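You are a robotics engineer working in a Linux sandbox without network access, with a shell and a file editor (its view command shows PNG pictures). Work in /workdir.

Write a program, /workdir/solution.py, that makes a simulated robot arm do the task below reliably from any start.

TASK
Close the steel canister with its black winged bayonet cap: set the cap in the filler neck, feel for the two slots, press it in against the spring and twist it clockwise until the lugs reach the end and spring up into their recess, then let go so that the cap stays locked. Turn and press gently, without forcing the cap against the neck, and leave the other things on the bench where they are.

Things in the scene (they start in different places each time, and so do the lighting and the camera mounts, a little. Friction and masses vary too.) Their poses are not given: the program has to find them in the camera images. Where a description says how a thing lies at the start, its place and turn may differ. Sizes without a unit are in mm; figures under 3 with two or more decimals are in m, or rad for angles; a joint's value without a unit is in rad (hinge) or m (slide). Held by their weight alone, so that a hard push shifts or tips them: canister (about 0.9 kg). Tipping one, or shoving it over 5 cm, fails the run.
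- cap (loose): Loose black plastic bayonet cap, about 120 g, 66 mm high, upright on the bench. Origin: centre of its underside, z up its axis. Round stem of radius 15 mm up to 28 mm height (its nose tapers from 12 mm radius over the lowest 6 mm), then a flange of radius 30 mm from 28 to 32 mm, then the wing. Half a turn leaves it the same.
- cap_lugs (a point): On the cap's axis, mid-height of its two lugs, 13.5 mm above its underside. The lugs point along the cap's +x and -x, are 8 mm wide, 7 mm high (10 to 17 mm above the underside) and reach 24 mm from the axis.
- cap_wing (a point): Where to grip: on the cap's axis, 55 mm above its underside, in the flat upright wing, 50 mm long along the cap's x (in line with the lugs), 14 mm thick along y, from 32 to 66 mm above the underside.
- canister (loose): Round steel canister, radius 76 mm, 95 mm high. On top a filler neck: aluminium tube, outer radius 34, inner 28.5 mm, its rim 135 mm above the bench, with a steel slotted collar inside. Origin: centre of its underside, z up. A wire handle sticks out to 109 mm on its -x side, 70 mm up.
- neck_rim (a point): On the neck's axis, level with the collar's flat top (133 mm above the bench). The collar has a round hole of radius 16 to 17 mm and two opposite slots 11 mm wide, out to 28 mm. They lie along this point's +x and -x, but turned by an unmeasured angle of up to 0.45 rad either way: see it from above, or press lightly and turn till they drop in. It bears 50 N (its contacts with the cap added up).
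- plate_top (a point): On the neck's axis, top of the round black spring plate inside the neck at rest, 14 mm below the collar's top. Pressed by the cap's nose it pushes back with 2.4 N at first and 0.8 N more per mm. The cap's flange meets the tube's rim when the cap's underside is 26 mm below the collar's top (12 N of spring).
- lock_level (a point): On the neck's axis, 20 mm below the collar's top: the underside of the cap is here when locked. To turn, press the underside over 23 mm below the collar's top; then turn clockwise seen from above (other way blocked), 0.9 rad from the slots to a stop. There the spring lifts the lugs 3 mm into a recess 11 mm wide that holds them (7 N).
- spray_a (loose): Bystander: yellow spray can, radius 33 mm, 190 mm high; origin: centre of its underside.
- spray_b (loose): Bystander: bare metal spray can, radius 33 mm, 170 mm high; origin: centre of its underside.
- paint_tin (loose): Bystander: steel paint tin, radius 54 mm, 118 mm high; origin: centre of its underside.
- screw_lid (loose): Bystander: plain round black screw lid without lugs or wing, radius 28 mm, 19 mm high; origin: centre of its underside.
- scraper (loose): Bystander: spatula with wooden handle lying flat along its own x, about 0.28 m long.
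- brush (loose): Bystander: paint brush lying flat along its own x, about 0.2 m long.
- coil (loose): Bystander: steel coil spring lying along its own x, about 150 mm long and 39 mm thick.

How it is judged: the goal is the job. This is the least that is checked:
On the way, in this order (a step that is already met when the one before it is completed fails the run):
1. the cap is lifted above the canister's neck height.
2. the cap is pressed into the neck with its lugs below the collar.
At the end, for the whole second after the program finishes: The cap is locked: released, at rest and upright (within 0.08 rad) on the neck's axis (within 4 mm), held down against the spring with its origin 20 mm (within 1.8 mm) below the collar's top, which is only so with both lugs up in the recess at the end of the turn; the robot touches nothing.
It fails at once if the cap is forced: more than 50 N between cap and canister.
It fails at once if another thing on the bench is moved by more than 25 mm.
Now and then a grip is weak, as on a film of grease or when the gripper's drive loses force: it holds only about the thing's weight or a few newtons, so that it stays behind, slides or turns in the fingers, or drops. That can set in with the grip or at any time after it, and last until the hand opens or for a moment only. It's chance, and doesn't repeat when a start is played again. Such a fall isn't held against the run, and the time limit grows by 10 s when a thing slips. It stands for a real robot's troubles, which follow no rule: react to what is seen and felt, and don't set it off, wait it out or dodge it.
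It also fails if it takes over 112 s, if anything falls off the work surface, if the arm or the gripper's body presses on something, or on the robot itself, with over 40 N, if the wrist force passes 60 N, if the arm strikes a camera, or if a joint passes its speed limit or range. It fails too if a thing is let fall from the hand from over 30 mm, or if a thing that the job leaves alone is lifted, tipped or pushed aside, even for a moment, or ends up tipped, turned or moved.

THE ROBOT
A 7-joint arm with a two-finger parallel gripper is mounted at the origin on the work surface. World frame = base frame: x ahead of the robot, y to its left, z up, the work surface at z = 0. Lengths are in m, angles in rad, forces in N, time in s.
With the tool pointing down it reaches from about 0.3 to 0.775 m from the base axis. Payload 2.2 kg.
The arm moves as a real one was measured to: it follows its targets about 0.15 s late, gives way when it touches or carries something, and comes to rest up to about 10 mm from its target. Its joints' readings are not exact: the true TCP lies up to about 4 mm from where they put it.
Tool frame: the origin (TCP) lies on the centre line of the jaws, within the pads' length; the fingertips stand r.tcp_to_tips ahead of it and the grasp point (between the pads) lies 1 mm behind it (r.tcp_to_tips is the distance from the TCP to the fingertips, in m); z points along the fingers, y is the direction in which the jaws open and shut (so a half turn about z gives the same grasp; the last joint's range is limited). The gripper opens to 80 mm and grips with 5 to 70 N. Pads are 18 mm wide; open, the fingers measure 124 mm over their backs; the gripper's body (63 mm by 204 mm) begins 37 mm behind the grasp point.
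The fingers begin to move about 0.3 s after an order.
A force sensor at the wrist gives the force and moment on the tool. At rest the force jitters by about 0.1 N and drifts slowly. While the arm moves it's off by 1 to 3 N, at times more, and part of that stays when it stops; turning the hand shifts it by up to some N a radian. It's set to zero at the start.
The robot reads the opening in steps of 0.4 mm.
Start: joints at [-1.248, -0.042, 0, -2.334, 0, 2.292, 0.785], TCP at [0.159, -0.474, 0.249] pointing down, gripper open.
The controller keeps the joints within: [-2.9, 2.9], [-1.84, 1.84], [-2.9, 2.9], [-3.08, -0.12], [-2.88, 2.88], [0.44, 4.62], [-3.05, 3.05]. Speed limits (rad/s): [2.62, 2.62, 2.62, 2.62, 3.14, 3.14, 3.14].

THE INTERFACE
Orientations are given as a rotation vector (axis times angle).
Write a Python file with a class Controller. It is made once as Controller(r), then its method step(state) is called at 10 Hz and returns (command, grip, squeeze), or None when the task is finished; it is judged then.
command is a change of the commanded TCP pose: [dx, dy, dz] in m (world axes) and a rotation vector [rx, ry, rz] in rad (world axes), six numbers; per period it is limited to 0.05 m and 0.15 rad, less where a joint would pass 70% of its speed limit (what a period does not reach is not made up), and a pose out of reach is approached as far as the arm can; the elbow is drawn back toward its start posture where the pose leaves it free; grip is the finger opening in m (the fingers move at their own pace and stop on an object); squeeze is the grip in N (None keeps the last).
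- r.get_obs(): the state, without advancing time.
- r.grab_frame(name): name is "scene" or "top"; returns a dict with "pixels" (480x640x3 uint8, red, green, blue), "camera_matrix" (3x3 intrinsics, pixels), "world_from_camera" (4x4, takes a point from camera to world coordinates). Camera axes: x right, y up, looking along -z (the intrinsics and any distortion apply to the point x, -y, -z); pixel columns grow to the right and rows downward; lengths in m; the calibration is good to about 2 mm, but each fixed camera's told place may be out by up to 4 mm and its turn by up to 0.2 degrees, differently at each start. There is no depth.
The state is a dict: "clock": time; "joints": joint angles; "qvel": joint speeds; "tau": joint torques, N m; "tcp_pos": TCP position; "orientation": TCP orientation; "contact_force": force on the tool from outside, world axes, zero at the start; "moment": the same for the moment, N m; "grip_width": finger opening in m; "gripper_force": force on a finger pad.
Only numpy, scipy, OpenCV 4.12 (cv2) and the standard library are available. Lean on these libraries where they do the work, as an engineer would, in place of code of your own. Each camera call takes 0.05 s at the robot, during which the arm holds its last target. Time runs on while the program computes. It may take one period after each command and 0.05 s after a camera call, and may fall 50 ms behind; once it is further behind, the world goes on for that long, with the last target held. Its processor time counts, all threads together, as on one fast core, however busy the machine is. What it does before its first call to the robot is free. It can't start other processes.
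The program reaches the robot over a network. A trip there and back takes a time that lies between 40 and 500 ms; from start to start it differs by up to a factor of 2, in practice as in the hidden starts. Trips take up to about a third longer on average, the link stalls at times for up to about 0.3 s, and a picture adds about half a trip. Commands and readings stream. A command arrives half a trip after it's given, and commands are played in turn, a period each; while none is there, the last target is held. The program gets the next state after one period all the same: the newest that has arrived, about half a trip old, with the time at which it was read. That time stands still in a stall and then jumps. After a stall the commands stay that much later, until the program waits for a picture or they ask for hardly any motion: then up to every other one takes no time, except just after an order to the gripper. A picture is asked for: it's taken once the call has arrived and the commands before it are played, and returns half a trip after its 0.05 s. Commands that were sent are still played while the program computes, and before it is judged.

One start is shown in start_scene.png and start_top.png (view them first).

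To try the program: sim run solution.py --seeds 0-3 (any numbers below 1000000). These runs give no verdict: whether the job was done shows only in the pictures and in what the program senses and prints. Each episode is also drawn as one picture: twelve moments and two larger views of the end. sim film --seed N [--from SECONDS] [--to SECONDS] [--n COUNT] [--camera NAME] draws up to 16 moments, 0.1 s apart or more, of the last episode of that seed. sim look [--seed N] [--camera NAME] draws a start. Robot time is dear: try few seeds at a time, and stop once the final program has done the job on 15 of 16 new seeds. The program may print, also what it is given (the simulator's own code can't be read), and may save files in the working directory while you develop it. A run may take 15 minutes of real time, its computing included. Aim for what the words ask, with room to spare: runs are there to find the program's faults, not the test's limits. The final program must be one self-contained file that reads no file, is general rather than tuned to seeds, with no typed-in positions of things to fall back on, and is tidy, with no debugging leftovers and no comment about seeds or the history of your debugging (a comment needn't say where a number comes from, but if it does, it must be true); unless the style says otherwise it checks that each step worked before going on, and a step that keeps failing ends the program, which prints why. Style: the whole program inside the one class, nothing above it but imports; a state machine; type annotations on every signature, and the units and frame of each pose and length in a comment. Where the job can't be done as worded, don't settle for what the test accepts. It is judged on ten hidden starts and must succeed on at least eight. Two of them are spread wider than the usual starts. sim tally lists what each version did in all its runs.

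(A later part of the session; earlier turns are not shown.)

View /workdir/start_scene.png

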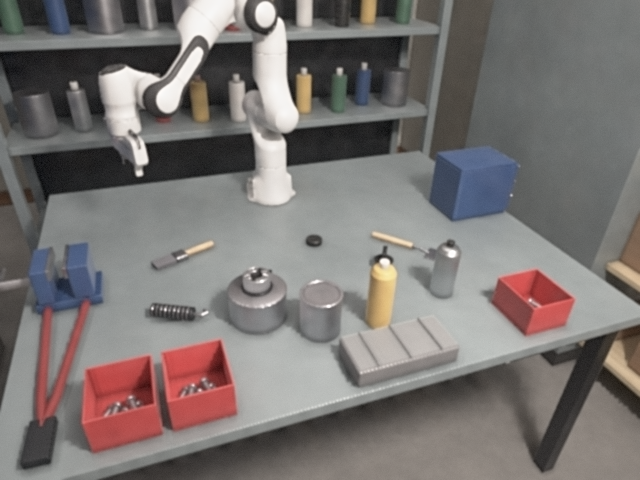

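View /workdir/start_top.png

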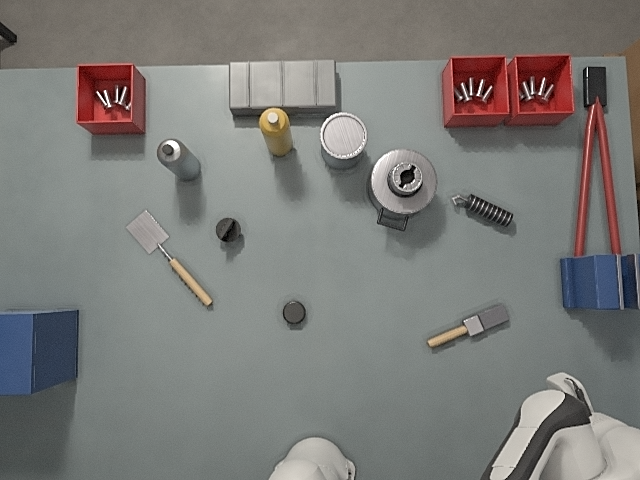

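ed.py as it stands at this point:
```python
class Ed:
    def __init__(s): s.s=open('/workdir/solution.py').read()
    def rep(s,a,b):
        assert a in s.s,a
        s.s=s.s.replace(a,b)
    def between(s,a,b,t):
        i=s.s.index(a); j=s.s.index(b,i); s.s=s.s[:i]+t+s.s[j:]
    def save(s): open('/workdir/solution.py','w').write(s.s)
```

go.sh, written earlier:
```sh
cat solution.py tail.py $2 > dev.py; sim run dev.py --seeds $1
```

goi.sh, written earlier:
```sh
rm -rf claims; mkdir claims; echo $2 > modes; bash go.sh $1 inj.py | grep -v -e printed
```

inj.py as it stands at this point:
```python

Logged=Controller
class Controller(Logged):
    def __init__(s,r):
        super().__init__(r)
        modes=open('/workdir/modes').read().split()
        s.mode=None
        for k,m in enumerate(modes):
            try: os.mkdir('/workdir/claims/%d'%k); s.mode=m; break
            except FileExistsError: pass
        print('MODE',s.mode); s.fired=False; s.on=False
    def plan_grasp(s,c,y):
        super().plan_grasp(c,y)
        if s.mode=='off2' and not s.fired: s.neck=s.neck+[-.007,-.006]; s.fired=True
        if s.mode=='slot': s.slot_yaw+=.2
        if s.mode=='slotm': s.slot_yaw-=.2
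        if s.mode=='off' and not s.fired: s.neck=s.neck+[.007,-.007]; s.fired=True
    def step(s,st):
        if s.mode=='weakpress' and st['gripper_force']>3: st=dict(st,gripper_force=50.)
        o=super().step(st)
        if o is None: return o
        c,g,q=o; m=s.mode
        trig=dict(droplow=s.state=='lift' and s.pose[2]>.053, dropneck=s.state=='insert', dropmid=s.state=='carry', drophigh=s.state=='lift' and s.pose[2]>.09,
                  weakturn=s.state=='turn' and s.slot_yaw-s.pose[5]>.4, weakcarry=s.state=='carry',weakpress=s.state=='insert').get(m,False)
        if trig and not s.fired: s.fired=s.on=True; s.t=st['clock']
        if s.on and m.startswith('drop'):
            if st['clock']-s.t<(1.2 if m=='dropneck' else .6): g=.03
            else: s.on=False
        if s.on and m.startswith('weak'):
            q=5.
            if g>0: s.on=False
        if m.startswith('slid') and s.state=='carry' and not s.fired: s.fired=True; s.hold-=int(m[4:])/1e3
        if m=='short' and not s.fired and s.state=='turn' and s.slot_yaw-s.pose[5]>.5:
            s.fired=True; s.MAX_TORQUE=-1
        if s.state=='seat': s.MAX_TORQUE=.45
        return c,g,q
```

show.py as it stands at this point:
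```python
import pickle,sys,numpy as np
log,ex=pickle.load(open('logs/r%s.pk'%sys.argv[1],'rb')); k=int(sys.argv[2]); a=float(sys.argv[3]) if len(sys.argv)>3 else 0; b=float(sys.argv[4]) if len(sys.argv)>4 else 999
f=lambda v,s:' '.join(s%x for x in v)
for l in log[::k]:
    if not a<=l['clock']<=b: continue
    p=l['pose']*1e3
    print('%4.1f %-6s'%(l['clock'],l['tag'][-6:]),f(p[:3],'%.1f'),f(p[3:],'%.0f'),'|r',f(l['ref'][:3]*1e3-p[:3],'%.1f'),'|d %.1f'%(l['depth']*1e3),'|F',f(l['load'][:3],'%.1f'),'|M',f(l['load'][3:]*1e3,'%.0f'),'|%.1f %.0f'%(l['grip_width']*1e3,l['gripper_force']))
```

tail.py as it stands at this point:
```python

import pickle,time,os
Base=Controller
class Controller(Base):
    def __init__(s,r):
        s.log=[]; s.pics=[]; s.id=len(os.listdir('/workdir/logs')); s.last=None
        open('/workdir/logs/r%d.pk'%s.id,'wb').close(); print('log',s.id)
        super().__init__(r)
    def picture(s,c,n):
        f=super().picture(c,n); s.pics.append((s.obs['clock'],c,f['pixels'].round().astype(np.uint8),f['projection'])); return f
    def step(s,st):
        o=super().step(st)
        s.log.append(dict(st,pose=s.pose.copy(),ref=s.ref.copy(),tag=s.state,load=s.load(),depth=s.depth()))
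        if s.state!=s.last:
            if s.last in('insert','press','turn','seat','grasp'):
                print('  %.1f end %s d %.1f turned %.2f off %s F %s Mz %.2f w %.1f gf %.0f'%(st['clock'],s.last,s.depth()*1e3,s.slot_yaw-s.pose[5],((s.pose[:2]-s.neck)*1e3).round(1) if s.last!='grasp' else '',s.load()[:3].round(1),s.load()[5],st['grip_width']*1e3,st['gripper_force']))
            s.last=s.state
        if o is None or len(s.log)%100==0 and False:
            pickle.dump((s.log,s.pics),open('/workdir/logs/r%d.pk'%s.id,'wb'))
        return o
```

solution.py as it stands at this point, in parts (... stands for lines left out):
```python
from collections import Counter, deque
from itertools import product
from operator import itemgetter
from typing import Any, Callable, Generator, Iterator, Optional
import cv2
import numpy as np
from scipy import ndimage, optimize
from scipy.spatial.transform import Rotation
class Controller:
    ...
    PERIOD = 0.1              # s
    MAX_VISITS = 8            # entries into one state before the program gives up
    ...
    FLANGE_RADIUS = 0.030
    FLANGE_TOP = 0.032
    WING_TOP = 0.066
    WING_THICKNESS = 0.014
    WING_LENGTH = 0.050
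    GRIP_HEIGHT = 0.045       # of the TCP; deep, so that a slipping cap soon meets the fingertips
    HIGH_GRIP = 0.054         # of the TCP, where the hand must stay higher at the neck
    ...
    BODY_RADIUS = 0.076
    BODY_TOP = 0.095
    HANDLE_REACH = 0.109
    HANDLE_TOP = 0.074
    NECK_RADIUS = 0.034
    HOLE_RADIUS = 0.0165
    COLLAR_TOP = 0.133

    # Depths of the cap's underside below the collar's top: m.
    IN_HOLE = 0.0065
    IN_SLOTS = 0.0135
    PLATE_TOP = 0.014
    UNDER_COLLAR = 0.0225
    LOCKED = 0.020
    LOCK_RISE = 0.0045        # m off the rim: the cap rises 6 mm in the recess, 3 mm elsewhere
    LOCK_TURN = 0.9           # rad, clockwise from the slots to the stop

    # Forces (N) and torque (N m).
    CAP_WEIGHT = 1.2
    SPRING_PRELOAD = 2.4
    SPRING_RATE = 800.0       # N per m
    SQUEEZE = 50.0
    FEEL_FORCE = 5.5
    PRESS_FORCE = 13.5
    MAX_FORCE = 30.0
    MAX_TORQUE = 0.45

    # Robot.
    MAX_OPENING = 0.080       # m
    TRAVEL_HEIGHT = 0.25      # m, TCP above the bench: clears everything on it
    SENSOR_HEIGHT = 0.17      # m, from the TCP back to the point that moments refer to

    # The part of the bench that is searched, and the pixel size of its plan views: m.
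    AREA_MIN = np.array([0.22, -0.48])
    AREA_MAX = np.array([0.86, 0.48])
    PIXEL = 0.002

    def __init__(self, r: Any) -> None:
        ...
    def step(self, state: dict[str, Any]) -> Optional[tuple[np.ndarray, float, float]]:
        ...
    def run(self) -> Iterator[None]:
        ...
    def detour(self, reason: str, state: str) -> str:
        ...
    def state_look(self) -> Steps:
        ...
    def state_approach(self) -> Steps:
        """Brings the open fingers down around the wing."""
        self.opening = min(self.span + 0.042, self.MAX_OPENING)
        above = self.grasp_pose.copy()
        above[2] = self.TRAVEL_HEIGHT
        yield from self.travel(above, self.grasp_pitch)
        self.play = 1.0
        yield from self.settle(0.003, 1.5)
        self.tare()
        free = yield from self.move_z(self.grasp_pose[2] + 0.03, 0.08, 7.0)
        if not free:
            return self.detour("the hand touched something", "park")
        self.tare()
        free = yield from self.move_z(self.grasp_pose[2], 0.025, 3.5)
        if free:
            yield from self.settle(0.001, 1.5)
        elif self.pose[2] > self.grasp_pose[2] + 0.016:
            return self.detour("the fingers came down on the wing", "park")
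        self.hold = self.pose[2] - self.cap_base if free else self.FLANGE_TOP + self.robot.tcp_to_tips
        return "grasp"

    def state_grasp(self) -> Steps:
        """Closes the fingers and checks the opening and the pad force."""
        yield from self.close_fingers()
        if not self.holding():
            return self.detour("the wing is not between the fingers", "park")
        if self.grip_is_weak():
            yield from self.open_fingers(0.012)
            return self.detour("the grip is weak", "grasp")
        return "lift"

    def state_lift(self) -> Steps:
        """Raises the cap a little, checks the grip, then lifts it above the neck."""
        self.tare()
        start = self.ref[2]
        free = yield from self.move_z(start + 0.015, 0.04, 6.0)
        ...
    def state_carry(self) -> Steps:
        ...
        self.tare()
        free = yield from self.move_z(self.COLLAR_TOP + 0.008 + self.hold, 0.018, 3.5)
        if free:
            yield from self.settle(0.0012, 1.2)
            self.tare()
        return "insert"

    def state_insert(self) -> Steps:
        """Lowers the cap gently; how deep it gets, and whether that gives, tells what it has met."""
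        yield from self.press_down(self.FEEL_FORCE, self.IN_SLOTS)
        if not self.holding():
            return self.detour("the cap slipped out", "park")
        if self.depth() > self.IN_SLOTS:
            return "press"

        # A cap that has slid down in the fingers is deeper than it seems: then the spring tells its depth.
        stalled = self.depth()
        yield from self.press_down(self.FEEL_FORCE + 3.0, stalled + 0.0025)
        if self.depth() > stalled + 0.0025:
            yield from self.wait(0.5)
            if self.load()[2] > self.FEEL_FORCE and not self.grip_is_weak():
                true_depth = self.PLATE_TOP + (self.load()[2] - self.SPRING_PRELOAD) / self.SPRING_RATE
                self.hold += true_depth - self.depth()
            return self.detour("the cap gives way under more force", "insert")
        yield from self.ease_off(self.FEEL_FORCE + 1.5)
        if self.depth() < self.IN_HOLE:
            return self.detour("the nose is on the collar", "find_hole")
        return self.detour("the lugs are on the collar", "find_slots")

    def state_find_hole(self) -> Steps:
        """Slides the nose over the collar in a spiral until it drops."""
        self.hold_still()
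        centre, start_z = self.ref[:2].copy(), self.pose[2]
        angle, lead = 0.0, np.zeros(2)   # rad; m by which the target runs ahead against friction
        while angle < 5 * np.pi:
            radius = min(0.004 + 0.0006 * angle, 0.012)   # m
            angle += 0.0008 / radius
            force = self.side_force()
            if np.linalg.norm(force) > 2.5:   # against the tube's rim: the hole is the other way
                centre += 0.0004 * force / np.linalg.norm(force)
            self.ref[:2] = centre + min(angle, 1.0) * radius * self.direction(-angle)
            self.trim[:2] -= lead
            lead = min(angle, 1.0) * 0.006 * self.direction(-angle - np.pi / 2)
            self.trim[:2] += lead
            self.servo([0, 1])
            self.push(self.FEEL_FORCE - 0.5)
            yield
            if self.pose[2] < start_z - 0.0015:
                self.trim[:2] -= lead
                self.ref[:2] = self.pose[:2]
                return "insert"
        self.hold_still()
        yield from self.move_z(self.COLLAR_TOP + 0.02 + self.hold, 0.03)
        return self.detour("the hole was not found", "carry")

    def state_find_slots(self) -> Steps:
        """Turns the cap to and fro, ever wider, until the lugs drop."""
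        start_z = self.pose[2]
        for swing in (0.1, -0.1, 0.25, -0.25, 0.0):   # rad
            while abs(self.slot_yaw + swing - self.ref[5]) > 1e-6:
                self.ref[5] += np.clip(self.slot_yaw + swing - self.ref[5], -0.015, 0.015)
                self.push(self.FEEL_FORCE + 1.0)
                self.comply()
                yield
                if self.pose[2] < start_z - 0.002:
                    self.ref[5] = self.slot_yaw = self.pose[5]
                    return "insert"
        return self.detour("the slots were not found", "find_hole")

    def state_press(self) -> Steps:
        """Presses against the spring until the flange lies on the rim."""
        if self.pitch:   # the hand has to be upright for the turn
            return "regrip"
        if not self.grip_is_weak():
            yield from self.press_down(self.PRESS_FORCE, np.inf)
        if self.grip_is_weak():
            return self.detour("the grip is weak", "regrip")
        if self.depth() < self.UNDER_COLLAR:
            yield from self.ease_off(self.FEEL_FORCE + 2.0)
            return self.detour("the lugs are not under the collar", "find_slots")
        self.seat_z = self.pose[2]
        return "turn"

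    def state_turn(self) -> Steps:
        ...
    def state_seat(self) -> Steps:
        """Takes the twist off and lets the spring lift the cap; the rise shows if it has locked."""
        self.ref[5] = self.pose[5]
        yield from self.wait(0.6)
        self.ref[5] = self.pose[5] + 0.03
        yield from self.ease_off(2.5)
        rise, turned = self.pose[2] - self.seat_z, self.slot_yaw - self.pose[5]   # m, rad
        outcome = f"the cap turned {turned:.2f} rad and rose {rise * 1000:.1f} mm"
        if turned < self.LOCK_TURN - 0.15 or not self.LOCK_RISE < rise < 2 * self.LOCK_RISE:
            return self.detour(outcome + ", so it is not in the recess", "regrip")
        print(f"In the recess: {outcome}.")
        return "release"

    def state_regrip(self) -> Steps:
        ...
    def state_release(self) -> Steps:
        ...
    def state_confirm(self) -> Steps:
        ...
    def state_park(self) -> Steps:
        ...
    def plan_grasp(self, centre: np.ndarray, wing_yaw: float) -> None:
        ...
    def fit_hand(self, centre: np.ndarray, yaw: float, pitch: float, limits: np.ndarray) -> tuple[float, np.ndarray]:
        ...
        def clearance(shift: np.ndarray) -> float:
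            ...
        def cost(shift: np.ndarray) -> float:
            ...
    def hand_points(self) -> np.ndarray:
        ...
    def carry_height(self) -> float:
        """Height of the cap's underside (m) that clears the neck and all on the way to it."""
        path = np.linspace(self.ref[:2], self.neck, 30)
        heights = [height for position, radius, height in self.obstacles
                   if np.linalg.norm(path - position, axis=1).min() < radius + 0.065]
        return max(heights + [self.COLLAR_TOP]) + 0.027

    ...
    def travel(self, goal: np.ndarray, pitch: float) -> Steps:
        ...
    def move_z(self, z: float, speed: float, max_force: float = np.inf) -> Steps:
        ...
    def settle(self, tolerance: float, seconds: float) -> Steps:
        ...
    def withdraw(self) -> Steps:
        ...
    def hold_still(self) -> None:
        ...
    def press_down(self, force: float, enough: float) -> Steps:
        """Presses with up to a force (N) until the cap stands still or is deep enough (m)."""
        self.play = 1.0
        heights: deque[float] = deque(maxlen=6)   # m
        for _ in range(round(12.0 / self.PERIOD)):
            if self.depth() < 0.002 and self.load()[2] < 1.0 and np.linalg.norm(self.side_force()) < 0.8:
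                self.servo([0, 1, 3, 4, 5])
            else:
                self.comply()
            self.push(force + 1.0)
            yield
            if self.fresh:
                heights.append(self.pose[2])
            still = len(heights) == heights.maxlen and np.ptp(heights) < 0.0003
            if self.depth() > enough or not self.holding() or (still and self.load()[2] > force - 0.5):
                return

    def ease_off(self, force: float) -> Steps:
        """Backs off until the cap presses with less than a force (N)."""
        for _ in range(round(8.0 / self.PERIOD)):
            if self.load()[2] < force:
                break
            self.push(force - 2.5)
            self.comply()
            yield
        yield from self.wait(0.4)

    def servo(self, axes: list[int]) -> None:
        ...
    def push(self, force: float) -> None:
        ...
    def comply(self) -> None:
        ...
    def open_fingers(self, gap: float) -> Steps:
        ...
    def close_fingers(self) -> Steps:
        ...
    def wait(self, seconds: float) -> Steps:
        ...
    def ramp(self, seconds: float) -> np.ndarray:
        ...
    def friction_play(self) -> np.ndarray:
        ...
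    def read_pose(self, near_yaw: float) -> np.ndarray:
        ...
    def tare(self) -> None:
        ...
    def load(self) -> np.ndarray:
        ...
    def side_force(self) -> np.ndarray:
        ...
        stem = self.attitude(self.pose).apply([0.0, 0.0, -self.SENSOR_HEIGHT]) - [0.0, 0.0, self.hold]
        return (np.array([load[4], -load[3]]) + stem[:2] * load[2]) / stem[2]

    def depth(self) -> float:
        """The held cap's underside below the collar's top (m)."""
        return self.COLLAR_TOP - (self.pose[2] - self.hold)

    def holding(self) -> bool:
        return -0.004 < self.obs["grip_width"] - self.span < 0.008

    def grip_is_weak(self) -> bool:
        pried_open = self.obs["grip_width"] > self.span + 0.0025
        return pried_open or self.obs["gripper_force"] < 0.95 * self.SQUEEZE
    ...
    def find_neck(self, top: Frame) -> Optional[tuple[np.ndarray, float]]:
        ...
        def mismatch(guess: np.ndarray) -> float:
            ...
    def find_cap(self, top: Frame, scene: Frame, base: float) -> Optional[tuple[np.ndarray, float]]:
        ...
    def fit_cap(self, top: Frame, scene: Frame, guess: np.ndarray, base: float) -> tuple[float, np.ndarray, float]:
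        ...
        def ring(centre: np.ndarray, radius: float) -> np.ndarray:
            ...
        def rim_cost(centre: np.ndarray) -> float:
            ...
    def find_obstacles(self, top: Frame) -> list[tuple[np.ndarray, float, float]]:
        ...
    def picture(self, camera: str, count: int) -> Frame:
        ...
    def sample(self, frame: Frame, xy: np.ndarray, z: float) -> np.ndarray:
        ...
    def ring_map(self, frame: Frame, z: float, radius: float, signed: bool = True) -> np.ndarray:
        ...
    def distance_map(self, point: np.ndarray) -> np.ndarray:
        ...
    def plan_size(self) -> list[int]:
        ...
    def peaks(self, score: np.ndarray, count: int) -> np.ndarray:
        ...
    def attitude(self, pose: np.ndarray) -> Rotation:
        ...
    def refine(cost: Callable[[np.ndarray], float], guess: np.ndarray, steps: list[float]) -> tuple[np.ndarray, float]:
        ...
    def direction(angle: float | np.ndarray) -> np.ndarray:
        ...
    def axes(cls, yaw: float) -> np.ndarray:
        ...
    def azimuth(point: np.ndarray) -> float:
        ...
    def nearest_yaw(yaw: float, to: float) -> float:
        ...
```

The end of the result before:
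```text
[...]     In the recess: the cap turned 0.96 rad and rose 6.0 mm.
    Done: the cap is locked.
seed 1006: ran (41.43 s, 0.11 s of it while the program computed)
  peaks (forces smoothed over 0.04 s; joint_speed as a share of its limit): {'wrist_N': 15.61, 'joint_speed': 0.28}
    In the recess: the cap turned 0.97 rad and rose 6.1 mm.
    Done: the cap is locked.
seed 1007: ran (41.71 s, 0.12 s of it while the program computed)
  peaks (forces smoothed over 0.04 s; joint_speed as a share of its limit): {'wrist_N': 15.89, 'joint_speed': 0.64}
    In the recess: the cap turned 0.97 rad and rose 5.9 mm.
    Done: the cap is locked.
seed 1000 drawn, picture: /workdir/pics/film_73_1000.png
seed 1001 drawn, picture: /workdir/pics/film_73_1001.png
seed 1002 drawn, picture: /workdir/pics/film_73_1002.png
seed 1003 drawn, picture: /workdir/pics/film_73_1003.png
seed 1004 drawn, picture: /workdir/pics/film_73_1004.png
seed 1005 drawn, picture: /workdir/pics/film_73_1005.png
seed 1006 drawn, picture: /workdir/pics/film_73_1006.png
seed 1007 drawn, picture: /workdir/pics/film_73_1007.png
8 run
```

```bash
cd /workdir; sim film --seed 1001 --from 20 --to 68 --n 16 --camera scene; cp pics/film_73_1001.png f1001.png; cp pics/part_1001_0.png p1001.png; ls -t pics | head -2; bash go.sh 1001
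```

View /workdir/f1001.png

```text
picture: /workdir/pics/part_1_1001.png
part_1_1001.png
film_73_1007.png
seed 1001: ran (40.39 s, 0.13 s of it while the program computed)
  peaks (forces smoothed over 0.04 s; joint_speed as a share of its limit): {'wrist_N': 15.26, 'joint_speed': 0.4}
  printed:
    log 41
      11.5 end grasp d 133.3 turned -0.76 off  F [ 0.1 -0.   0.2] Mz -0.00 w 13.6 gf 50
      22.5 end insert d 13.9 turned -0.00 off [0.7 0.5] F [-0.1  0.7  3. ] Mz 0.00 w 13.6 gf 50
      25.9 end press d 25.6 turned -0.00 off [0.3 0.8] F [-1.1  0.9 14.5] Mz 0.00 w 13.6 gf 50
      30.7 end turn d 25.4 turned 0.95 off [0.6 0.7] F [ 1.8  0.7 13.6] Mz 0.22 w 13.6 gf 50
    In the recess: the cap turned 0.97 rad and rose 6.4 mm.
      33.9 end seat d 19.2 turned 0.97 off [0.6 1. ] F [ 2.7 -0.8 -0.3] Mz -0.02 w 13.6 gf 50
    Done: the cap is locked.
seed 1001 drawn, picture: /workdir/pics/film_74_1001.png
1 run
cp: cannot stat 'pics/part_1001_0.png': No such file or directory
```

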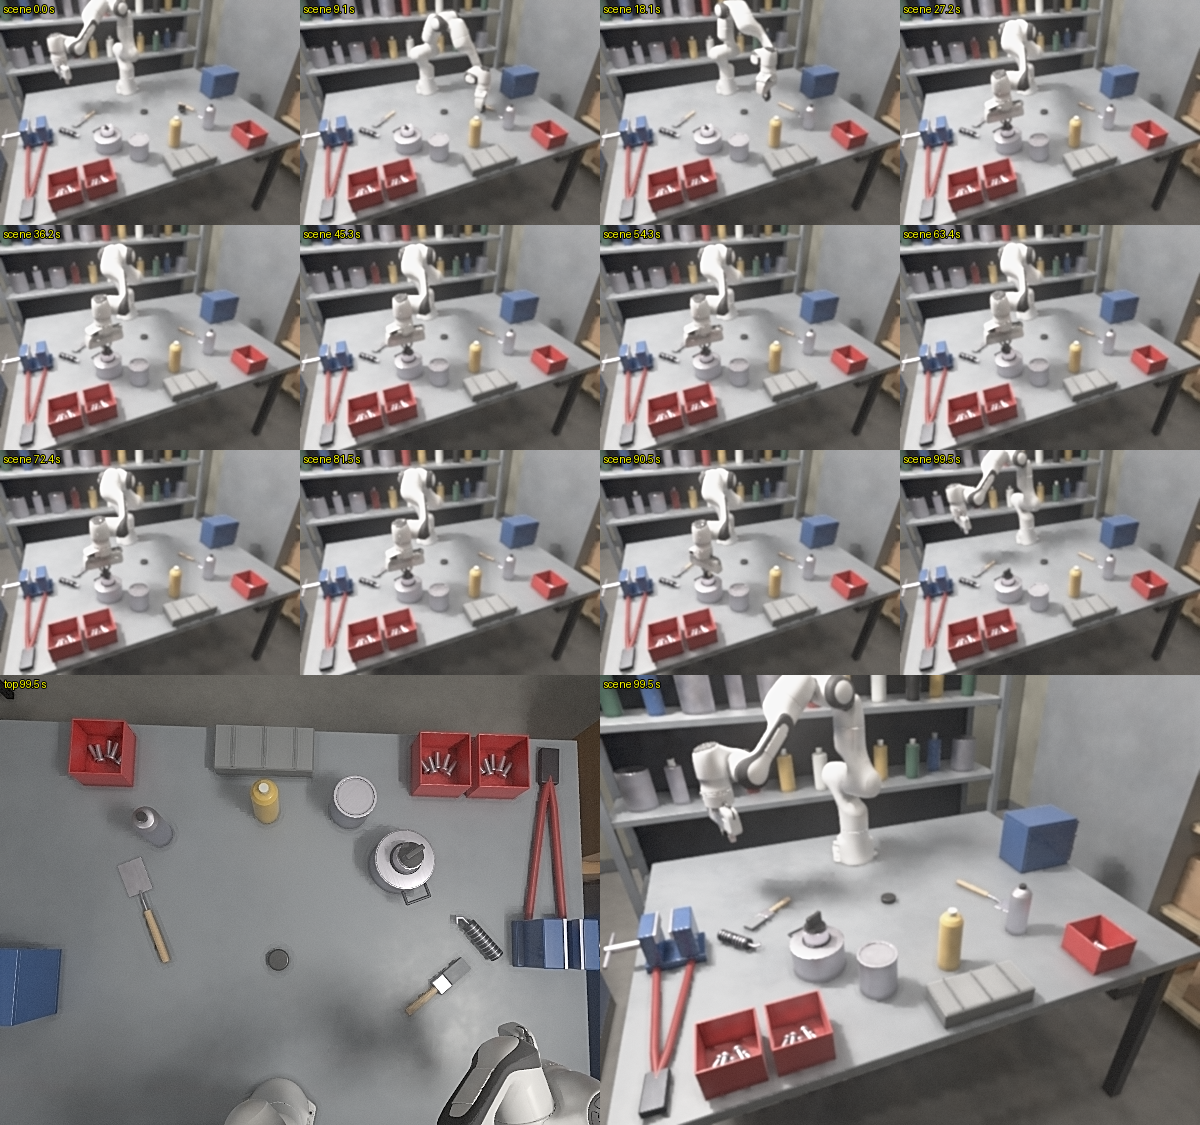

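```bash
cd /workdir; python3 - <<'E'
from ed import Ed
e=Ed()
e.between("        if self.depth() > self.IN_SLOTS:\n            return \"press\"","    def state_find_hole",'''        stalled = self.depth()
        if stalled > self.IN_SLOTS:
            return "press"
        # A cap that has slid down in the fingers is deeper than it seems: see if it gives way.
        yield from self.press_down(self.FEEL_FORCE + 3.0, stalled + self.SPRING_GIVE)
        if self.depth() > stalled + self.SPRING_GIVE:
            return "press"
        return (yield from self.choose_search())

    def choose_search(self) -> Steps:
        """Eases a cap that is stuck on the collar and names the search that its depth calls for."""
        yield from self.ease_off(self.FEEL_FORCE + 1.5)
        if self.depth() < self.IN_HOLE:
            return self.detour("the nose is on the collar", "find_hole")
        return self.detour("the lugs are on the collar", "find_slots")

''')
e.between("        if not self.grip_is_weak():\n            yield from self.press_down","        self.seat_z = self.pose[2]\n",'''        if self.grip_is_weak():
            return self.detour("the grip is weak", "regrip")
        give = yield from self.press_down(self.PRESS_FORCE, np.inf)
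        if self.grip_is_weak():
            return self.detour("the grip has weakened", "regrip")
        if give > self.SPRING_GIVE:   # it has come to rest on the rim, wherever it sits in the fingers
            self.hold += self.ON_RIM - self.depth()
        if self.depth() < self.UNDER_COLLAR:
            return (yield from self.choose_search())
''')
e.rep('''            return self.detour(outcome + ", so it is not in the recess", "regrip")
''','''            return self.detour(outcome + ", so it is not in the recess", "regrip")
''')
e.rep('''        if turned < self.LOCK_TURN - 0.15 or''','''        if rise < 0.0015:
            self.hold += self.ON_LUGS - self.depth()
            return self.detour(outcome + ", so it is not on the spring", "find_slots")
        if turned < self.LOCK_TURN - 0.15 or''')
e.between('''        """Presses with up to a force''','''    def ease_off''','''        """Presses with up to a force (N) until the cap stands still or is deep enough (m).

        Returns how far it gave way (m) under more than a light touch.
        """
        self.play = 1.0
        heights: deque[float] = deque(maxlen=6)   # m
        loaded_z = -np.inf                        # m
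        for _ in range(round(12.0 / self.PERIOD)):
            if self.depth() < 0.002 and self.load()[2] < 1.0 and np.linalg.norm(self.side_force()) < 0.8:
                self.servo([0, 1, 3, 4, 5])
            else:
                self.comply()
            self.push(force + 1.0)
            yield
            if self.fresh:
                heights.append(self.pose[2])
            if self.load()[2] > self.FEEL_FORCE + 1.5:
                loaded_z = max(loaded_z, self.pose[2])
            still = len(heights) == heights.maxlen and np.ptp(heights) < 0.0003
            if self.depth() > enough or not self.holding() or (still and self.load()[2] > force - 0.5):
                break
        return max(loaded_z - self.pose[2], 0.0)

''')
e.rep('''    SPRING_PRELOAD = 2.4
    SPRING_RATE = 800.0       # N per m
''','')
e.rep('''    IN_SLOTS = 0.0135
''','''    ON_LUGS = 0.010
    IN_SLOTS = 0.0135
''')
e.rep('''    UNDER_COLLAR = 0.0225
    LOCKED = 0.020
''','''    LOCKED = 0.020
    UNDER_COLLAR = 0.0225
    ON_RIM = 0.026

    SPRING_GIVE = 0.002       # m of travel under load that tells the spring from a hard stop
''')
e.save()
s=open('inj.py').read()
s=s.replace("        if s.mode=='slot'","        if s.mode=='slid6s': s.slot_yaw+=.17\n        if s.mode=='slot'").replace("int(m[4:])","int(m[4:].rstrip('s'))")
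open('inj.py','w').write(s)
E
bash goi.sh 40-45 "slid5 slid10 slid18 slid6s short slot" | grep -v drawn
```

```text
seed 40: stopped at 112.01 s: out of time (112.01 s, 0.1 s of it while the program computed)
  peaks (forces smoothed over 0.04 s; joint_speed as a share of its limit): {'wrist_N': 23.14, 'joint_speed': 0.65}
    log 43
    MODE slid10
      10.5 end grasp d 133.1 turned 1.14 off  F [0.  0.2 0.1] Mz 0.00 w 13.6 gf 50
    22.5 s, insert: the nose is on the collar; going to 'find_hole'.
      22.5 end insert d -9.3 turned 0.00 off [ 1.5 -0.8] F [-1.   0.6  5.2] Mz -0.01 w 13.6 gf 50
      30.9 end insert d 13.5 turned -0.00 off [ 7.  -2.4] F [-1.7  0.8  2.8] Mz -0.01 w 13.6 gf 50
    34.0 s, press: the lugs are on the collar; going to 'find_slots'.
      34.0 end press d 15.8 turned -0.00 off [ 6.6 -2.1] F [ 0.1 -0.5  4.6] Mz -0.01 w 13.6 gf 50
    43.6 s, find_slots: the slots were not found; going to 'find_hole'.
    62.0 s, find_hole: the hole was not found; going to 'carry'.
    74.0 s, insert: the nose is on the collar; going to 'find_hole'.
      74.0 end insert d -66.5 turned 0.01 off [-7.4  3.6] F [-0.4 -0.1 11.2] Mz -0.01 w 13.6 gf 50
    97.4 s, find_hole: the hole was not found; going to 'carry'.
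      106.6 end insert d 10.8 turned -0.00 off [1.2 0.8] F [-0.4 -0.2  7.2] Mz 0.01 w 13.6 gf 50
      108.6 end press d 26.0 turned -0.00 off [1.  0.9] F [-1.   0.4 14.6] Mz 0.01 w 13.6 gf 50
seed 41: stopped at 112.01 s: out of time (112.01 s, 0.13 s of it while the program computed)
  peaks (forces smoothed over 0.04 s; joint_speed as a share of its limit): {'wrist_N': 9.81, 'joint_speed': 0.4}
    log 45
    MODE slid6s
      11.6 end grasp d 133.5 turned 0.51 off  F [ 0.  -0.1  0.2] Mz 0.00 w 13.6 gf 50
    22.7 s, insert: the nose is on the collar; going to 'find_hole'.
      22.7 end insert d -5.1 turned -0.01 off [1.6 0.7] F [-1.   0.2  5. ] Mz 0.01 w 13.6 gf 50
    28.5 s, insert: the nose is on the collar; going to 'find_hole'.
      28.5 end insert d 5.0 turned -0.00 off [ 1.1 -6.9] F [-1.1  0.4  6.5] Mz 0.01 w 13.6 gf 50
    46.5 s, find_hole: the hole was not found; going to 'carry'.
    54.5 s, insert: the nose is on the collar; going to 'find_hole'.
      54.5 end insert d -5.1 turned 0.00 off [ 1.1 -0. ] F [-1.   0.3  5.7] Mz 0.01 w 13.6 gf 50
    67.3 s, insert: the nose is on the collar; going to 'find_hole'.
      67.3 end insert d 4.9 turned 0.02 off [-10.7  -0.9] F [-1.4  0.2  6.4] Mz 0.03 w 13.6 gf 50
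    85.4 s, find_hole: the hole was not found; going to 'carry'.
    92.4 s, insert: the nose is on the collar; going to 'find_hole'.
      92.4 end insert d -7.2 turned -0.00 off [ 0.2 -1.3] F [-1.1  0.5  6. ] Mz -0.00 w 13.6 gf 50
    103.0 s, insert: the nose is on the collar; going to 'find_hole'.
      103.0 end insert d -5.0 turned -0.02 off [-10.8   3.1] F [0.1 0.3 5.4] Mz 0.00 w 13.6 gf 50
    110.5 s, insert: the nose is on the collar; going to 'find_hole'.
      110.5 end insert d 4.9 turned -0.02 off [-19.6  10.5] F [-0.9  0.9  5.5] Mz -0.03 w 13.6 gf 50
seed 42: ran (40.22 s, 0.11 s of it while the program computed)
  peaks (forces smoothed over 0.04 s; joint_speed as a share of its limit): {'wrist_N': 15.68, 'joint_speed': 0.3}
    log 42
    MODE slid5
      11.2 end grasp d 133.5 turned -0.73 off  F [0.  0.1 0. ] Mz 0.00 w 13.6 gf 50
      22.5 end insert d 13.6 turned 0.01 off [-0.2 -0.1] F [-0.9  0.2  5.3] Mz -0.00 w 13.6 gf 50
      25.3 end press d 26.0 turned 0.00 off [-0.5  0.1] F [-1.4  0.9 14.9] Mz -0.03 w 13.6 gf 50
      30.5 end turn d 25.9 turned 0.98 off [-0.8 -2.3] F [-0.4 -0.5 15. ] Mz 0.20 w 13.6 gf 50
    In the recess: the cap turned 1.00 rad and rose 6.1 mm.
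      33.6 end seat d 19.9 turned 1.00 off [-1.1 -2.3] F [ 2.5 -1.5 -0.7] Mz -0.01 w 13.6 gf 50
    Done: the cap is locked.
seed 43: stopped at 122.01 s: out of time (122.01 s, 0.17 s of it while the program computed)
  peaks (forces smoothed over 0.04 s; joint_speed as a share of its limit): {'wrist_N': 20.78, 'joint_speed': 0.38}
    log 44
    MODE slid18
    12.1 s, grasp: the grip is weak; going to 'grasp'.
      13.3 end grasp d 133.4 turned 0.19 off  F [-0.1  0.   0.5] Mz 0.00 w 13.6 gf 50
      28.2 end insert d 0.8 turned -0.02 off [ 1.6 -1.4] F [-0.5 -0.2  8. ] Mz 0.00 w 13.6 gf 50
    31.5 s, press: the nose is on the collar; going to 'find_hole'.
      31.5 end press d 0.7 turned -0.02 off [ 1.5 -1.2] F [ 0.1 -1.3  5.2] Mz -0.00 w 13.6 gf 50
    49.3 s, find_hole: the hole was not found; going to 'carry'.
      57.8 end insert d 0.7 turned -0.00 off [ 0.2 -2. ] F [-0.7  0.1  7.6] Mz 0.00 w 13.6 gf 50
    61.2 s, press: the nose is on the collar; going to 'find_hole'.
      61.2 end press d -0.4 turned -0.00 off [-0.1 -1.8] F [-0.6 -0.3  5.8] Mz 0.01 w 13.6 gf 50
    79.1 s, find_hole: the hole was not found; going to 'carry'.
      86.8 end insert d 1.2 turned 0.00 off [0.4 0.7] F [-1.1  0.2  8.1] Mz 0.02 w 13.6 gf 50
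    90.1 s, press: the nose is on the collar; going to 'find_hole'.
      90.1 end press d 1.3 turned 0.00 off [1.  1.2] F [-0.8  0.   5.3] Mz 0.01 w 13.6 gf 50
    108.0 s, find_hole: the hole was not found; going to 'carry'.
      116.2 end insert d 0.7 turned -0.00 off [ 0.3 -3.1] F [-0.7 -0.1  8. ] Mz -0.01 w 13.6 gf 50
    119.8 s, press: the nose is on the collar; going to 'find_hole'.
      119.8 end press d -1.1 turned -0.00 off [ 0.  -2.9] F [-0.7 -0.3  6. ] Mz -0.01 w 13.6 gf 50
seed 44: ran (49.64 s, 0.19 s of it while the program computed)
  peaks (forces smoothed over 0.04 s; joint_speed as a share of its limit): {'wrist_N': 19.07, 'joint_speed': 0.53}
    log 46
    MODE short
      11.9 end grasp d 133.3 turned 1.28 off  F [-0.   0.1  0.1] Mz 0.00 w 14.0 gf 49
      22.2 end insert d 13.5 turned -0.00 off [-3.4 -1.5] F [-1.6  0.1  2.7] Mz 0.01 w 13.6 gf 50
      25.6 end press d 26.0 turned -0.00 off [-4.2 -1.5] F [-4.3  0.5 17.6] Mz 0.02 w 13.6 gf 50
      28.0 end turn d 26.0 turned 0.53 off [-4.  -0.1] F [-0.2  1.3 13. ] Mz 0.07 w 13.6 gf 50
    30.7 s, seat: the cap turned 0.59 rad and rose 3.1 mm, so it is not in the recess; going to 'regrip'.
      30.7 end seat d 23.0 turned 0.59 off [-4.   0.1] F [ 1.1  0.2 -0.3] Mz 0.03 w 13.6 gf 50
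      36.6 end press d 26.0 turned 0.59 off [-4.2  0.1] F [-0.9  0.6 14.6] Mz 0.01 w 13.6 gf 50
      39.2 end turn d 25.9 turned 0.96 off [-3.7  0.7] F [-1.4 -0.3 14.7] Mz 0.22 w 13.6 gf 50
    In the recess: the cap turned 0.99 rad and rose 6.3 mm.
      42.6 end seat d 19.8 turned 0.99 off [-3.2  0.4] F [ 1.5  0.2 -0.3] Mz 0.10 w 13.6 gf 50
    Done: the cap is locked.
seed 45: stopped at 122.01 s: out of time (122.01 s, 0.16 s of it while the program computed)
  peaks (forces smoothed over 0.04 s; joint_speed as a share of its limit): {'wrist_N': 10.31, 'joint_speed': 0.51}
    log 47
    MODE slot
      12.4 end grasp d 133.2 turned 1.02 off  F [-0.  -0.   0.1] Mz -0.00 w 49.5 gf 50
    24.9 s, insert: the nose is on the collar; going to 'find_hole'.
      24.9 end insert d -5.2 turned -0.00 off [ 2.1 -0.7] F [-0.7  0.3  4.6] Mz 0.00 w 49.5 gf 50
    31.9 s, insert: the nose is on the collar; going to 'find_hole'.
      31.9 end insert d 4.5 turned -0.01 off [-4.5  0.2] F [-0.5  1.4  4.4] Mz -0.02 w 49.5 gf 50
    50.1 s, find_hole: the hole was not found; going to 'carry'.
    57.3 s, insert: the nose is on the collar; going to 'find_hole'.
      57.3 end insert d -5.5 turned 0.00 off [ 0.7 -0.4] F [-1.4  0.   4.5] Mz 0.00 w 49.5 gf 50
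    70.8 s, insert: the nose is on the collar; going to 'find_hole'.
      70.8 end insert d 4.6 turned 0.02 off [-10.8   6.4] F [-0.1  0.2  5.2] Mz 0.00 w 49.5 gf 50
    88.9 s, find_hole: the hole was not found; going to 'carry'.
    95.8 s, insert: the nose is on the collar; going to 'find_hole'.
      95.8 end insert d -7.6 turned -0.00 off [ 1. -1.] F [-0.9  0.8  4.8] Mz 0.00 w 49.5 gf 50
    106.8 s, insert: the nose is on the collar; going to 'find_hole'.
      106.8 end insert d -5.3 turned -0.02 off [-10.5   7.9] F [0.4 0.7 5.1] Mz 0.01 w 49.5 gf 50
    115.2 s, insert: the nose is on the collar; going to 'find_hole'.
      115.2 end insert d 4.7 turned -0.02 off [-16.9  19.3] F [-0.2  0.7  5.1] Mz -0.02 w 49.5 gf 50
6 run
```

```bash
cd /workdir; python3 - <<'E'
from ed import Ed
e=Ed()
e.between('''        self.tare()
        free = yield from self.move_z(self.COLLAR_TOP + 0.008''','''    def state_insert''','''        # The force is zeroed high up, where even a cap that has slid down touches nothing.
        yield from self.move_z(self.COLLAR_TOP + self.HEADROOM + self.hold, 0.06)
        yield from self.settle(0.002, 1.0)
        self.tare()
        yield from self.move_z(self.COLLAR_TOP + 0.004 + self.hold, 0.013, 3.0)
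        return "insert"

''')
e.rep("+ [self.COLLAR_TOP]) + 0.027","+ [self.COLLAR_TOP]) + self.HEADROOM")
e.rep("    SENSOR_HEIGHT =","    HEADROOM = 0.030          # m between the carried cap and what is below it\n    SENSOR_HEIGHT =")
e.rep('''        self.hold_still()
        centre, start_z = self.ref[:2].copy(), self.pose[2]
''','''        self.hold_still()
        self.set_depth(0.0)
        centre = self.ref[:2].copy()
        blocked: deque[bool] = deque(maxlen=35)   # one entry per period
''')
e.rep('''            if np.linalg.norm(force) > 2.5:   # against the tube's rim: the hole is the other way
''','''            blocked.append(np.linalg.norm(force) > 2.5)
            if blocked[-1]:   # against the tube's rim, so the hole is the other way
''')
e.between('''            if self.pose[2] < start_z - 0.0015:''','''    def state_find_slots''','''            dropped, hemmed_in = self.depth() > 0.0015, sum(blocked) > 0.55 * blocked.maxlen
            if dropped or hemmed_in:
                self.trim[:2] -= lead
                self.ref[:2] = self.pose[:2]
                return "insert" if dropped else self.detour("the stem is in the hole already", "find_slots")
        self.hold_still()
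        free = yield from self.move_z(self.COLLAR_TOP + self.HEADROOM + self.hold, 0.02, 4.0)
        if not free:
            return self.detour("the cap is held in the neck", "press")
        return self.detour("the hole was not found", "carry")

''')
e.rep('''        start_z = self.pose[2]
        for swing''','''        self.set_depth(self.ON_LUGS)
        for swing''')
e.rep("if self.pose[2] < start_z - 0.002:","if self.depth() > self.ON_LUGS + 0.002:")
e.rep("self.hold += self.ON_RIM - self.depth()","self.set_depth(self.ON_RIM)")
e.rep("            self.hold += self.ON_LUGS - self.depth()\n","")
e.rep('''    def holding(self)''','''    def set_depth(self, depth: float) -> None:
        """Corrects where the cap sits in the fingers, given the depth (m) that a contact implies."""
        self.hold += depth - self.depth()

    def holding(self)''')
e.save()
E
sed -i 's/len(s.log)%100==0 and False/len(s.log)%200==0/' tail.py
cat > blk.py <<'E'
import pickle,sys,numpy as np
for i in sys.argv[1:]:
    log,_=pickle.load(open('logs/r%s.pk'%i,'rb'))
    f=[np.hypot(*l['load'][3:5])/.215 for l in log if l['tag']=='find_hole']
    if f: print(i,len(f),max(sum(np.array(f[k:k+35])>2.5) for k in range(len(f))),np.round(f[::3],1).tolist())
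E
sed -i "s/if s.mode=='slid6s': s.slot_yaw+=.17/if s.mode.startswith('slid') and s.mode.endswith('s'): s.slot_yaw+=.17/" inj.py
bash goi.sh 40,41,43,45,42,1003 "slid10 slid6s slid18 slid10s slid10s slid8s" | grep -v drawn; python3 blk.py 48 49 50 51 52 53 21 27 29 32 33 38
```

```text
seed 40: ran (45.56 s, 0.07 s of it while the program computed)
  peaks (forces smoothed over 0.04 s; joint_speed as a share of its limit): {'wrist_N': 15.21, 'joint_speed': 0.65}
    log 50
    MODE slid18
      10.5 end grasp d 133.1 turned 1.14 off  F [ 0.1 -0.   0. ] Mz -0.00 w 13.6 gf 50
    21.7 s, insert: the nose is on the collar; going to 'find_hole'.
      21.7 end insert d 0.0 turned 0.00 off [ 0.5 -0.4] F [-0.8  0.3  5.5] Mz -0.01 w 13.6 gf 50
      27.7 end insert d 13.7 turned -0.01 off [ 8.6 -3.1] F [-0.3 -0.   1.3] Mz -0.00 w 13.6 gf 50
      31.2 end press d 26.0 turned -0.01 off [ 8.1 -2.8] F [-1.9  0.9 15.1] Mz -0.01 w 13.6 gf 50
      35.9 end turn d 26.2 turned 0.93 off [ 7.6 -3.6] F [-0.6 -0.  13.7] Mz 0.15 w 13.6 gf 50
    In the recess: the cap turned 0.92 rad and rose 6.3 mm.
      39.1 end seat d 20.0 turned 0.92 off [ 6.7 -3.7] F [ 0.9 -0.5 -0.3] Mz -0.02 w 13.6 gf 50
    Done: the cap is locked.
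seed 41: ran (51.4 s, 0.17 s of it while the program computed)
  peaks (forces smoothed over 0.04 s; joint_speed as a share of its limit): {'wrist_N': 14.3, 'joint_speed': 0.4}
    log 51
    MODE slid10s
      12.1 end grasp d 133.3 turned 0.51 off  F [-0.  -0.   0.1] Mz 0.00 w 13.6 gf 50
    23.7 s, insert: the nose is on the collar; going to 'find_hole'.
      23.7 end insert d 0.0 turned -0.01 off [2.1 0.6] F [-0.5 -0.   5.1] Mz 0.01 w 13.6 gf 50
    29.6 s, insert: the lugs are on the collar; going to 'find_slots'.
      29.6 end insert d 10.0 turned -0.00 off [ 1.5 -6.9] F [-1.   0.3  6.2] Mz -0.00 w 13.6 gf 50
      32.3 end insert d 14.3 turned -0.01 off [ 1.1 -7. ] F [ 1.1 -0.7  3.6] Mz -0.19 w 13.6 gf 50
      36.1 end press d 26.0 turned -0.02 off [ 1. -7.] F [-1.5  0.3 14.6] Mz 0.01 w 13.6 gf 50
      41.4 end turn d 25.9 turned 0.99 off [ 0.7 -5.6] F [-0.4 -0.3 14.1] Mz 0.18 w 13.6 gf 50
    In the recess: the cap turned 1.00 rad and rose 6.2 mm.
      44.5 end seat d 19.8 turned 1.00 off [ 0.9 -5. ] F [ 2.3 -1.3 -0.2] Mz -0.03 w 13.6 gf 50
    Done: the cap is locked.
seed 43: ran (44.86 s, 0.2 s of it while the program computed)
  peaks (forces smoothed over 0.04 s; joint_speed as a share of its limit): {'wrist_N': 15.96, 'joint_speed': 0.38}
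    log 49
    MODE slid10
    12.1 s, grasp: the grip is weak; going to 'grasp'.
      13.4 end grasp d 133.4 turned 0.19 off  F [-0.1 -0.   0.4] Mz 0.00 w 13.6 gf 50
      28.3 end insert d 7.6 turned -0.02 off [-0.6 -3.1] F [-0.7 -0.1  7.9] Mz 0.02 w 13.6 gf 50
      30.2 end press d 26.0 turned -0.02 off [-0.9 -3.1] F [-2.3  0.3 15. ] Mz 0.02 w 13.6 gf 50
      34.9 end turn d 26.1 turned 0.94 off [ 0.7 -0.8] F [-1.2 -1.  14.2] Mz 0.20 w 13.6 gf 50
    In the recess: the cap turned 0.94 rad and rose 6.2 mm.
      38.0 end seat d 20.0 turned 0.94 off [ 0.9 -0.7] F [ 0.3 -0.5 -0.3] Mz -0.02 w 13.6 gf 50
    Done: the cap is locked.
seed 45: ran (47.65 s, 0.69 s of it while the program computed)
  peaks (forces smoothed over 0.04 s; joint_speed as a share of its limit): {'wrist_N': 6.23, 'joint_speed': 0.51}
    log 48
    MODE slid6s
      12.6 end grasp d 133.3 turned 0.99 off  F [-0.  -0.1  0.2] Mz 0.00 w 49.5 gf 50
    22.9 s, press: the grip is weak; going to 'regrip'.
      22.9 end insert d -2.9 turned -0.00 off [ 1.9 -0. ] F [-0.5  0.1  4.4] Mz 0.01 w 49.5 gf 46
    26.9 s, regrip: the wing is not between the fingers; going to 'park'.
    35.5 s, look: no upright cap is seen; going to 'look'.
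    37.2 s, look: no upright cap is seen; going to 'look'.
    39.0 s, look: no upright cap is seen; going to 'look'.
    40.9 s, look: no upright cap is seen; going to 'look'.
    42.6 s, look: no upright cap is seen; going to 'look'.
    44.3 s, look: no upright cap is seen; going to 'look'.
    46.1 s, look: no upright cap is seen; going to 'look'.
    Stopped in 'look': too many tries, the last because no upright cap is seen.
seed 42: ran (55.07 s, 0.11 s of it while the program computed)
  peaks (forces smoothed over 0.04 s; joint_speed as a share of its limit): {'wrist_N': 16.03, 'joint_speed': 0.3}
    log 52
    MODE slid10s
      11.2 end grasp d 133.5 turned -0.56 off  F [0.  0.1 0. ] Mz 0.00 w 13.6 gf 50
    24.3 s, insert: the nose is on the collar; going to 'find_hole'.
      24.3 end insert d 0.0 turned 0.00 off [0.2 0. ] F [-0.1 -0.1  3.9] Mz 0.00 w 13.6 gf 50
    27.4 s, find_hole: the stem is in the hole already; going to 'find_slots'.
      36.1 end insert d 13.9 turned 0.01 off [-5.3  3.1] F [2.6 0.7 1.4] Mz -0.00 w 13.6 gf 50
      39.7 end press d 26.0 turned 0.00 off [-5.2  3.3] F [-1.2  0.5 15.6] Mz -0.03 w 13.6 gf 50
      45.0 end turn d 25.8 turned 0.98 off [-4.9  1.5] F [ 2.2 -0.8 13.8] Mz 0.20 w 13.6 gf 50
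    In the recess: the cap turned 0.97 rad and rose 6.0 mm.
      48.4 end seat d 20.0 turned 0.97 off [-5.1  1.6] F [ 2.1 -1.4 -0.5] Mz 0.00 w 13.6 gf 50
    Done: the cap is locked.
seed 1003: ran (55.61 s, 0.12 s of it while the program computed)
  peaks (forces smoothed over 0.04 s; joint_speed as a share of its limit): {'wrist_N': 16.6, 'joint_speed': 0.53}
    log 53
    MODE slid8s
      11.5 end grasp d 133.3 turned -1.24 off  F [-0.1 -0.1  0.1] Mz 0.00 w 49.5 gf 50
    24.8 s, insert: the nose is on the collar; going to 'find_hole'.
      24.8 end insert d 0.0 turned -0.00 off [-0.2 -3.7] F [-0.2 -0.1  3.8] Mz -0.01 w 49.5 gf 50
    28.1 s, find_hole: the stem is in the hole already; going to 'find_slots'.
      36.5 end insert d 13.6 turned 0.04 off [-2.6  2.8] F [ 2.4 -1.7  0.6] Mz 0.02 w 49.5 gf 50
      39.9 end press d 26.0 turned 0.02 off [-2.4  2.6] F [-2.6 -0.1 15.7] Mz -0.02 w 49.5 gf 50
      45.5 end turn d 25.9 turned 1.02 off [-3.5  2.8] F [ 0.6 -0.6 13.8] Mz 0.19 w 49.5 gf 50
    In the recess: the cap turned 1.05 rad and rose 6.1 mm.
      48.7 end seat d 20.0 turned 1.05 off [-3.6  2.9] F [ 2.4 -2.  -0.7] Mz 0.03 w 49.5 gf 50
    Done: the cap is locked.
6 run
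50 45 0 [1.3, 1.2, 1.1, 0.8, 0.8, 1.2, 1.4, 1.5, 1.4, 1.0, 0.7, 0.4, 0.2, 0.6, 1.0]
51 8 0 [0.9, 1.0, 0.8]
52 31 19 [0.3, 0.3, 0.5, 4.0, 3.1, 1.8, 3.8, 4.0, 4.2, 3.9, 3.9]
53 33 19 [0.1, 0.3, 1.0, 3.5, 3.7, 2.5, 1.5, 3.3, 3.6, 3.5, 3.6]
21 88 19 [1.1, 1.4, 1.6, 1.6, 0.6, 2.2, 2.2, 2.2, 1.9, 1.4, 0.9, 1.1, 1.3, 1.4, 2.5, 4.4, 4.7, 4.9, 4.9, 5.2, 3.4, 1.9, 1.8, 1.8, 1.9, 1.8, 1.8, 1.7, 1.3, 0.5]
27 76 3 [1.6, 2.2, 1.9, 2.1, 1.2, 0.9, 2.3, 1.9, 1.7, 1.4, 0.8, 0.5, 0.7, 1.2, 1.5, 1.7, 1.8, 1.9, 1.8, 2.2, 2.5, 2.6, 2.3, 2.0, 1.8, 0.9]
29 10 0 [1.1, 1.4, 1.8, 1.7]
32 10 0 [1.3, 1.6, 1.7, 0.6]
33 10 0 [1.6, 1.5, 1.0, 0.2]
38 41 0 [0.1, 0.2, 1.2, 1.6, 1.4, 1.3, 1.3, 1.4, 1.4, 1.5, 1.5, 0.7, 0.3, 0.3]
```

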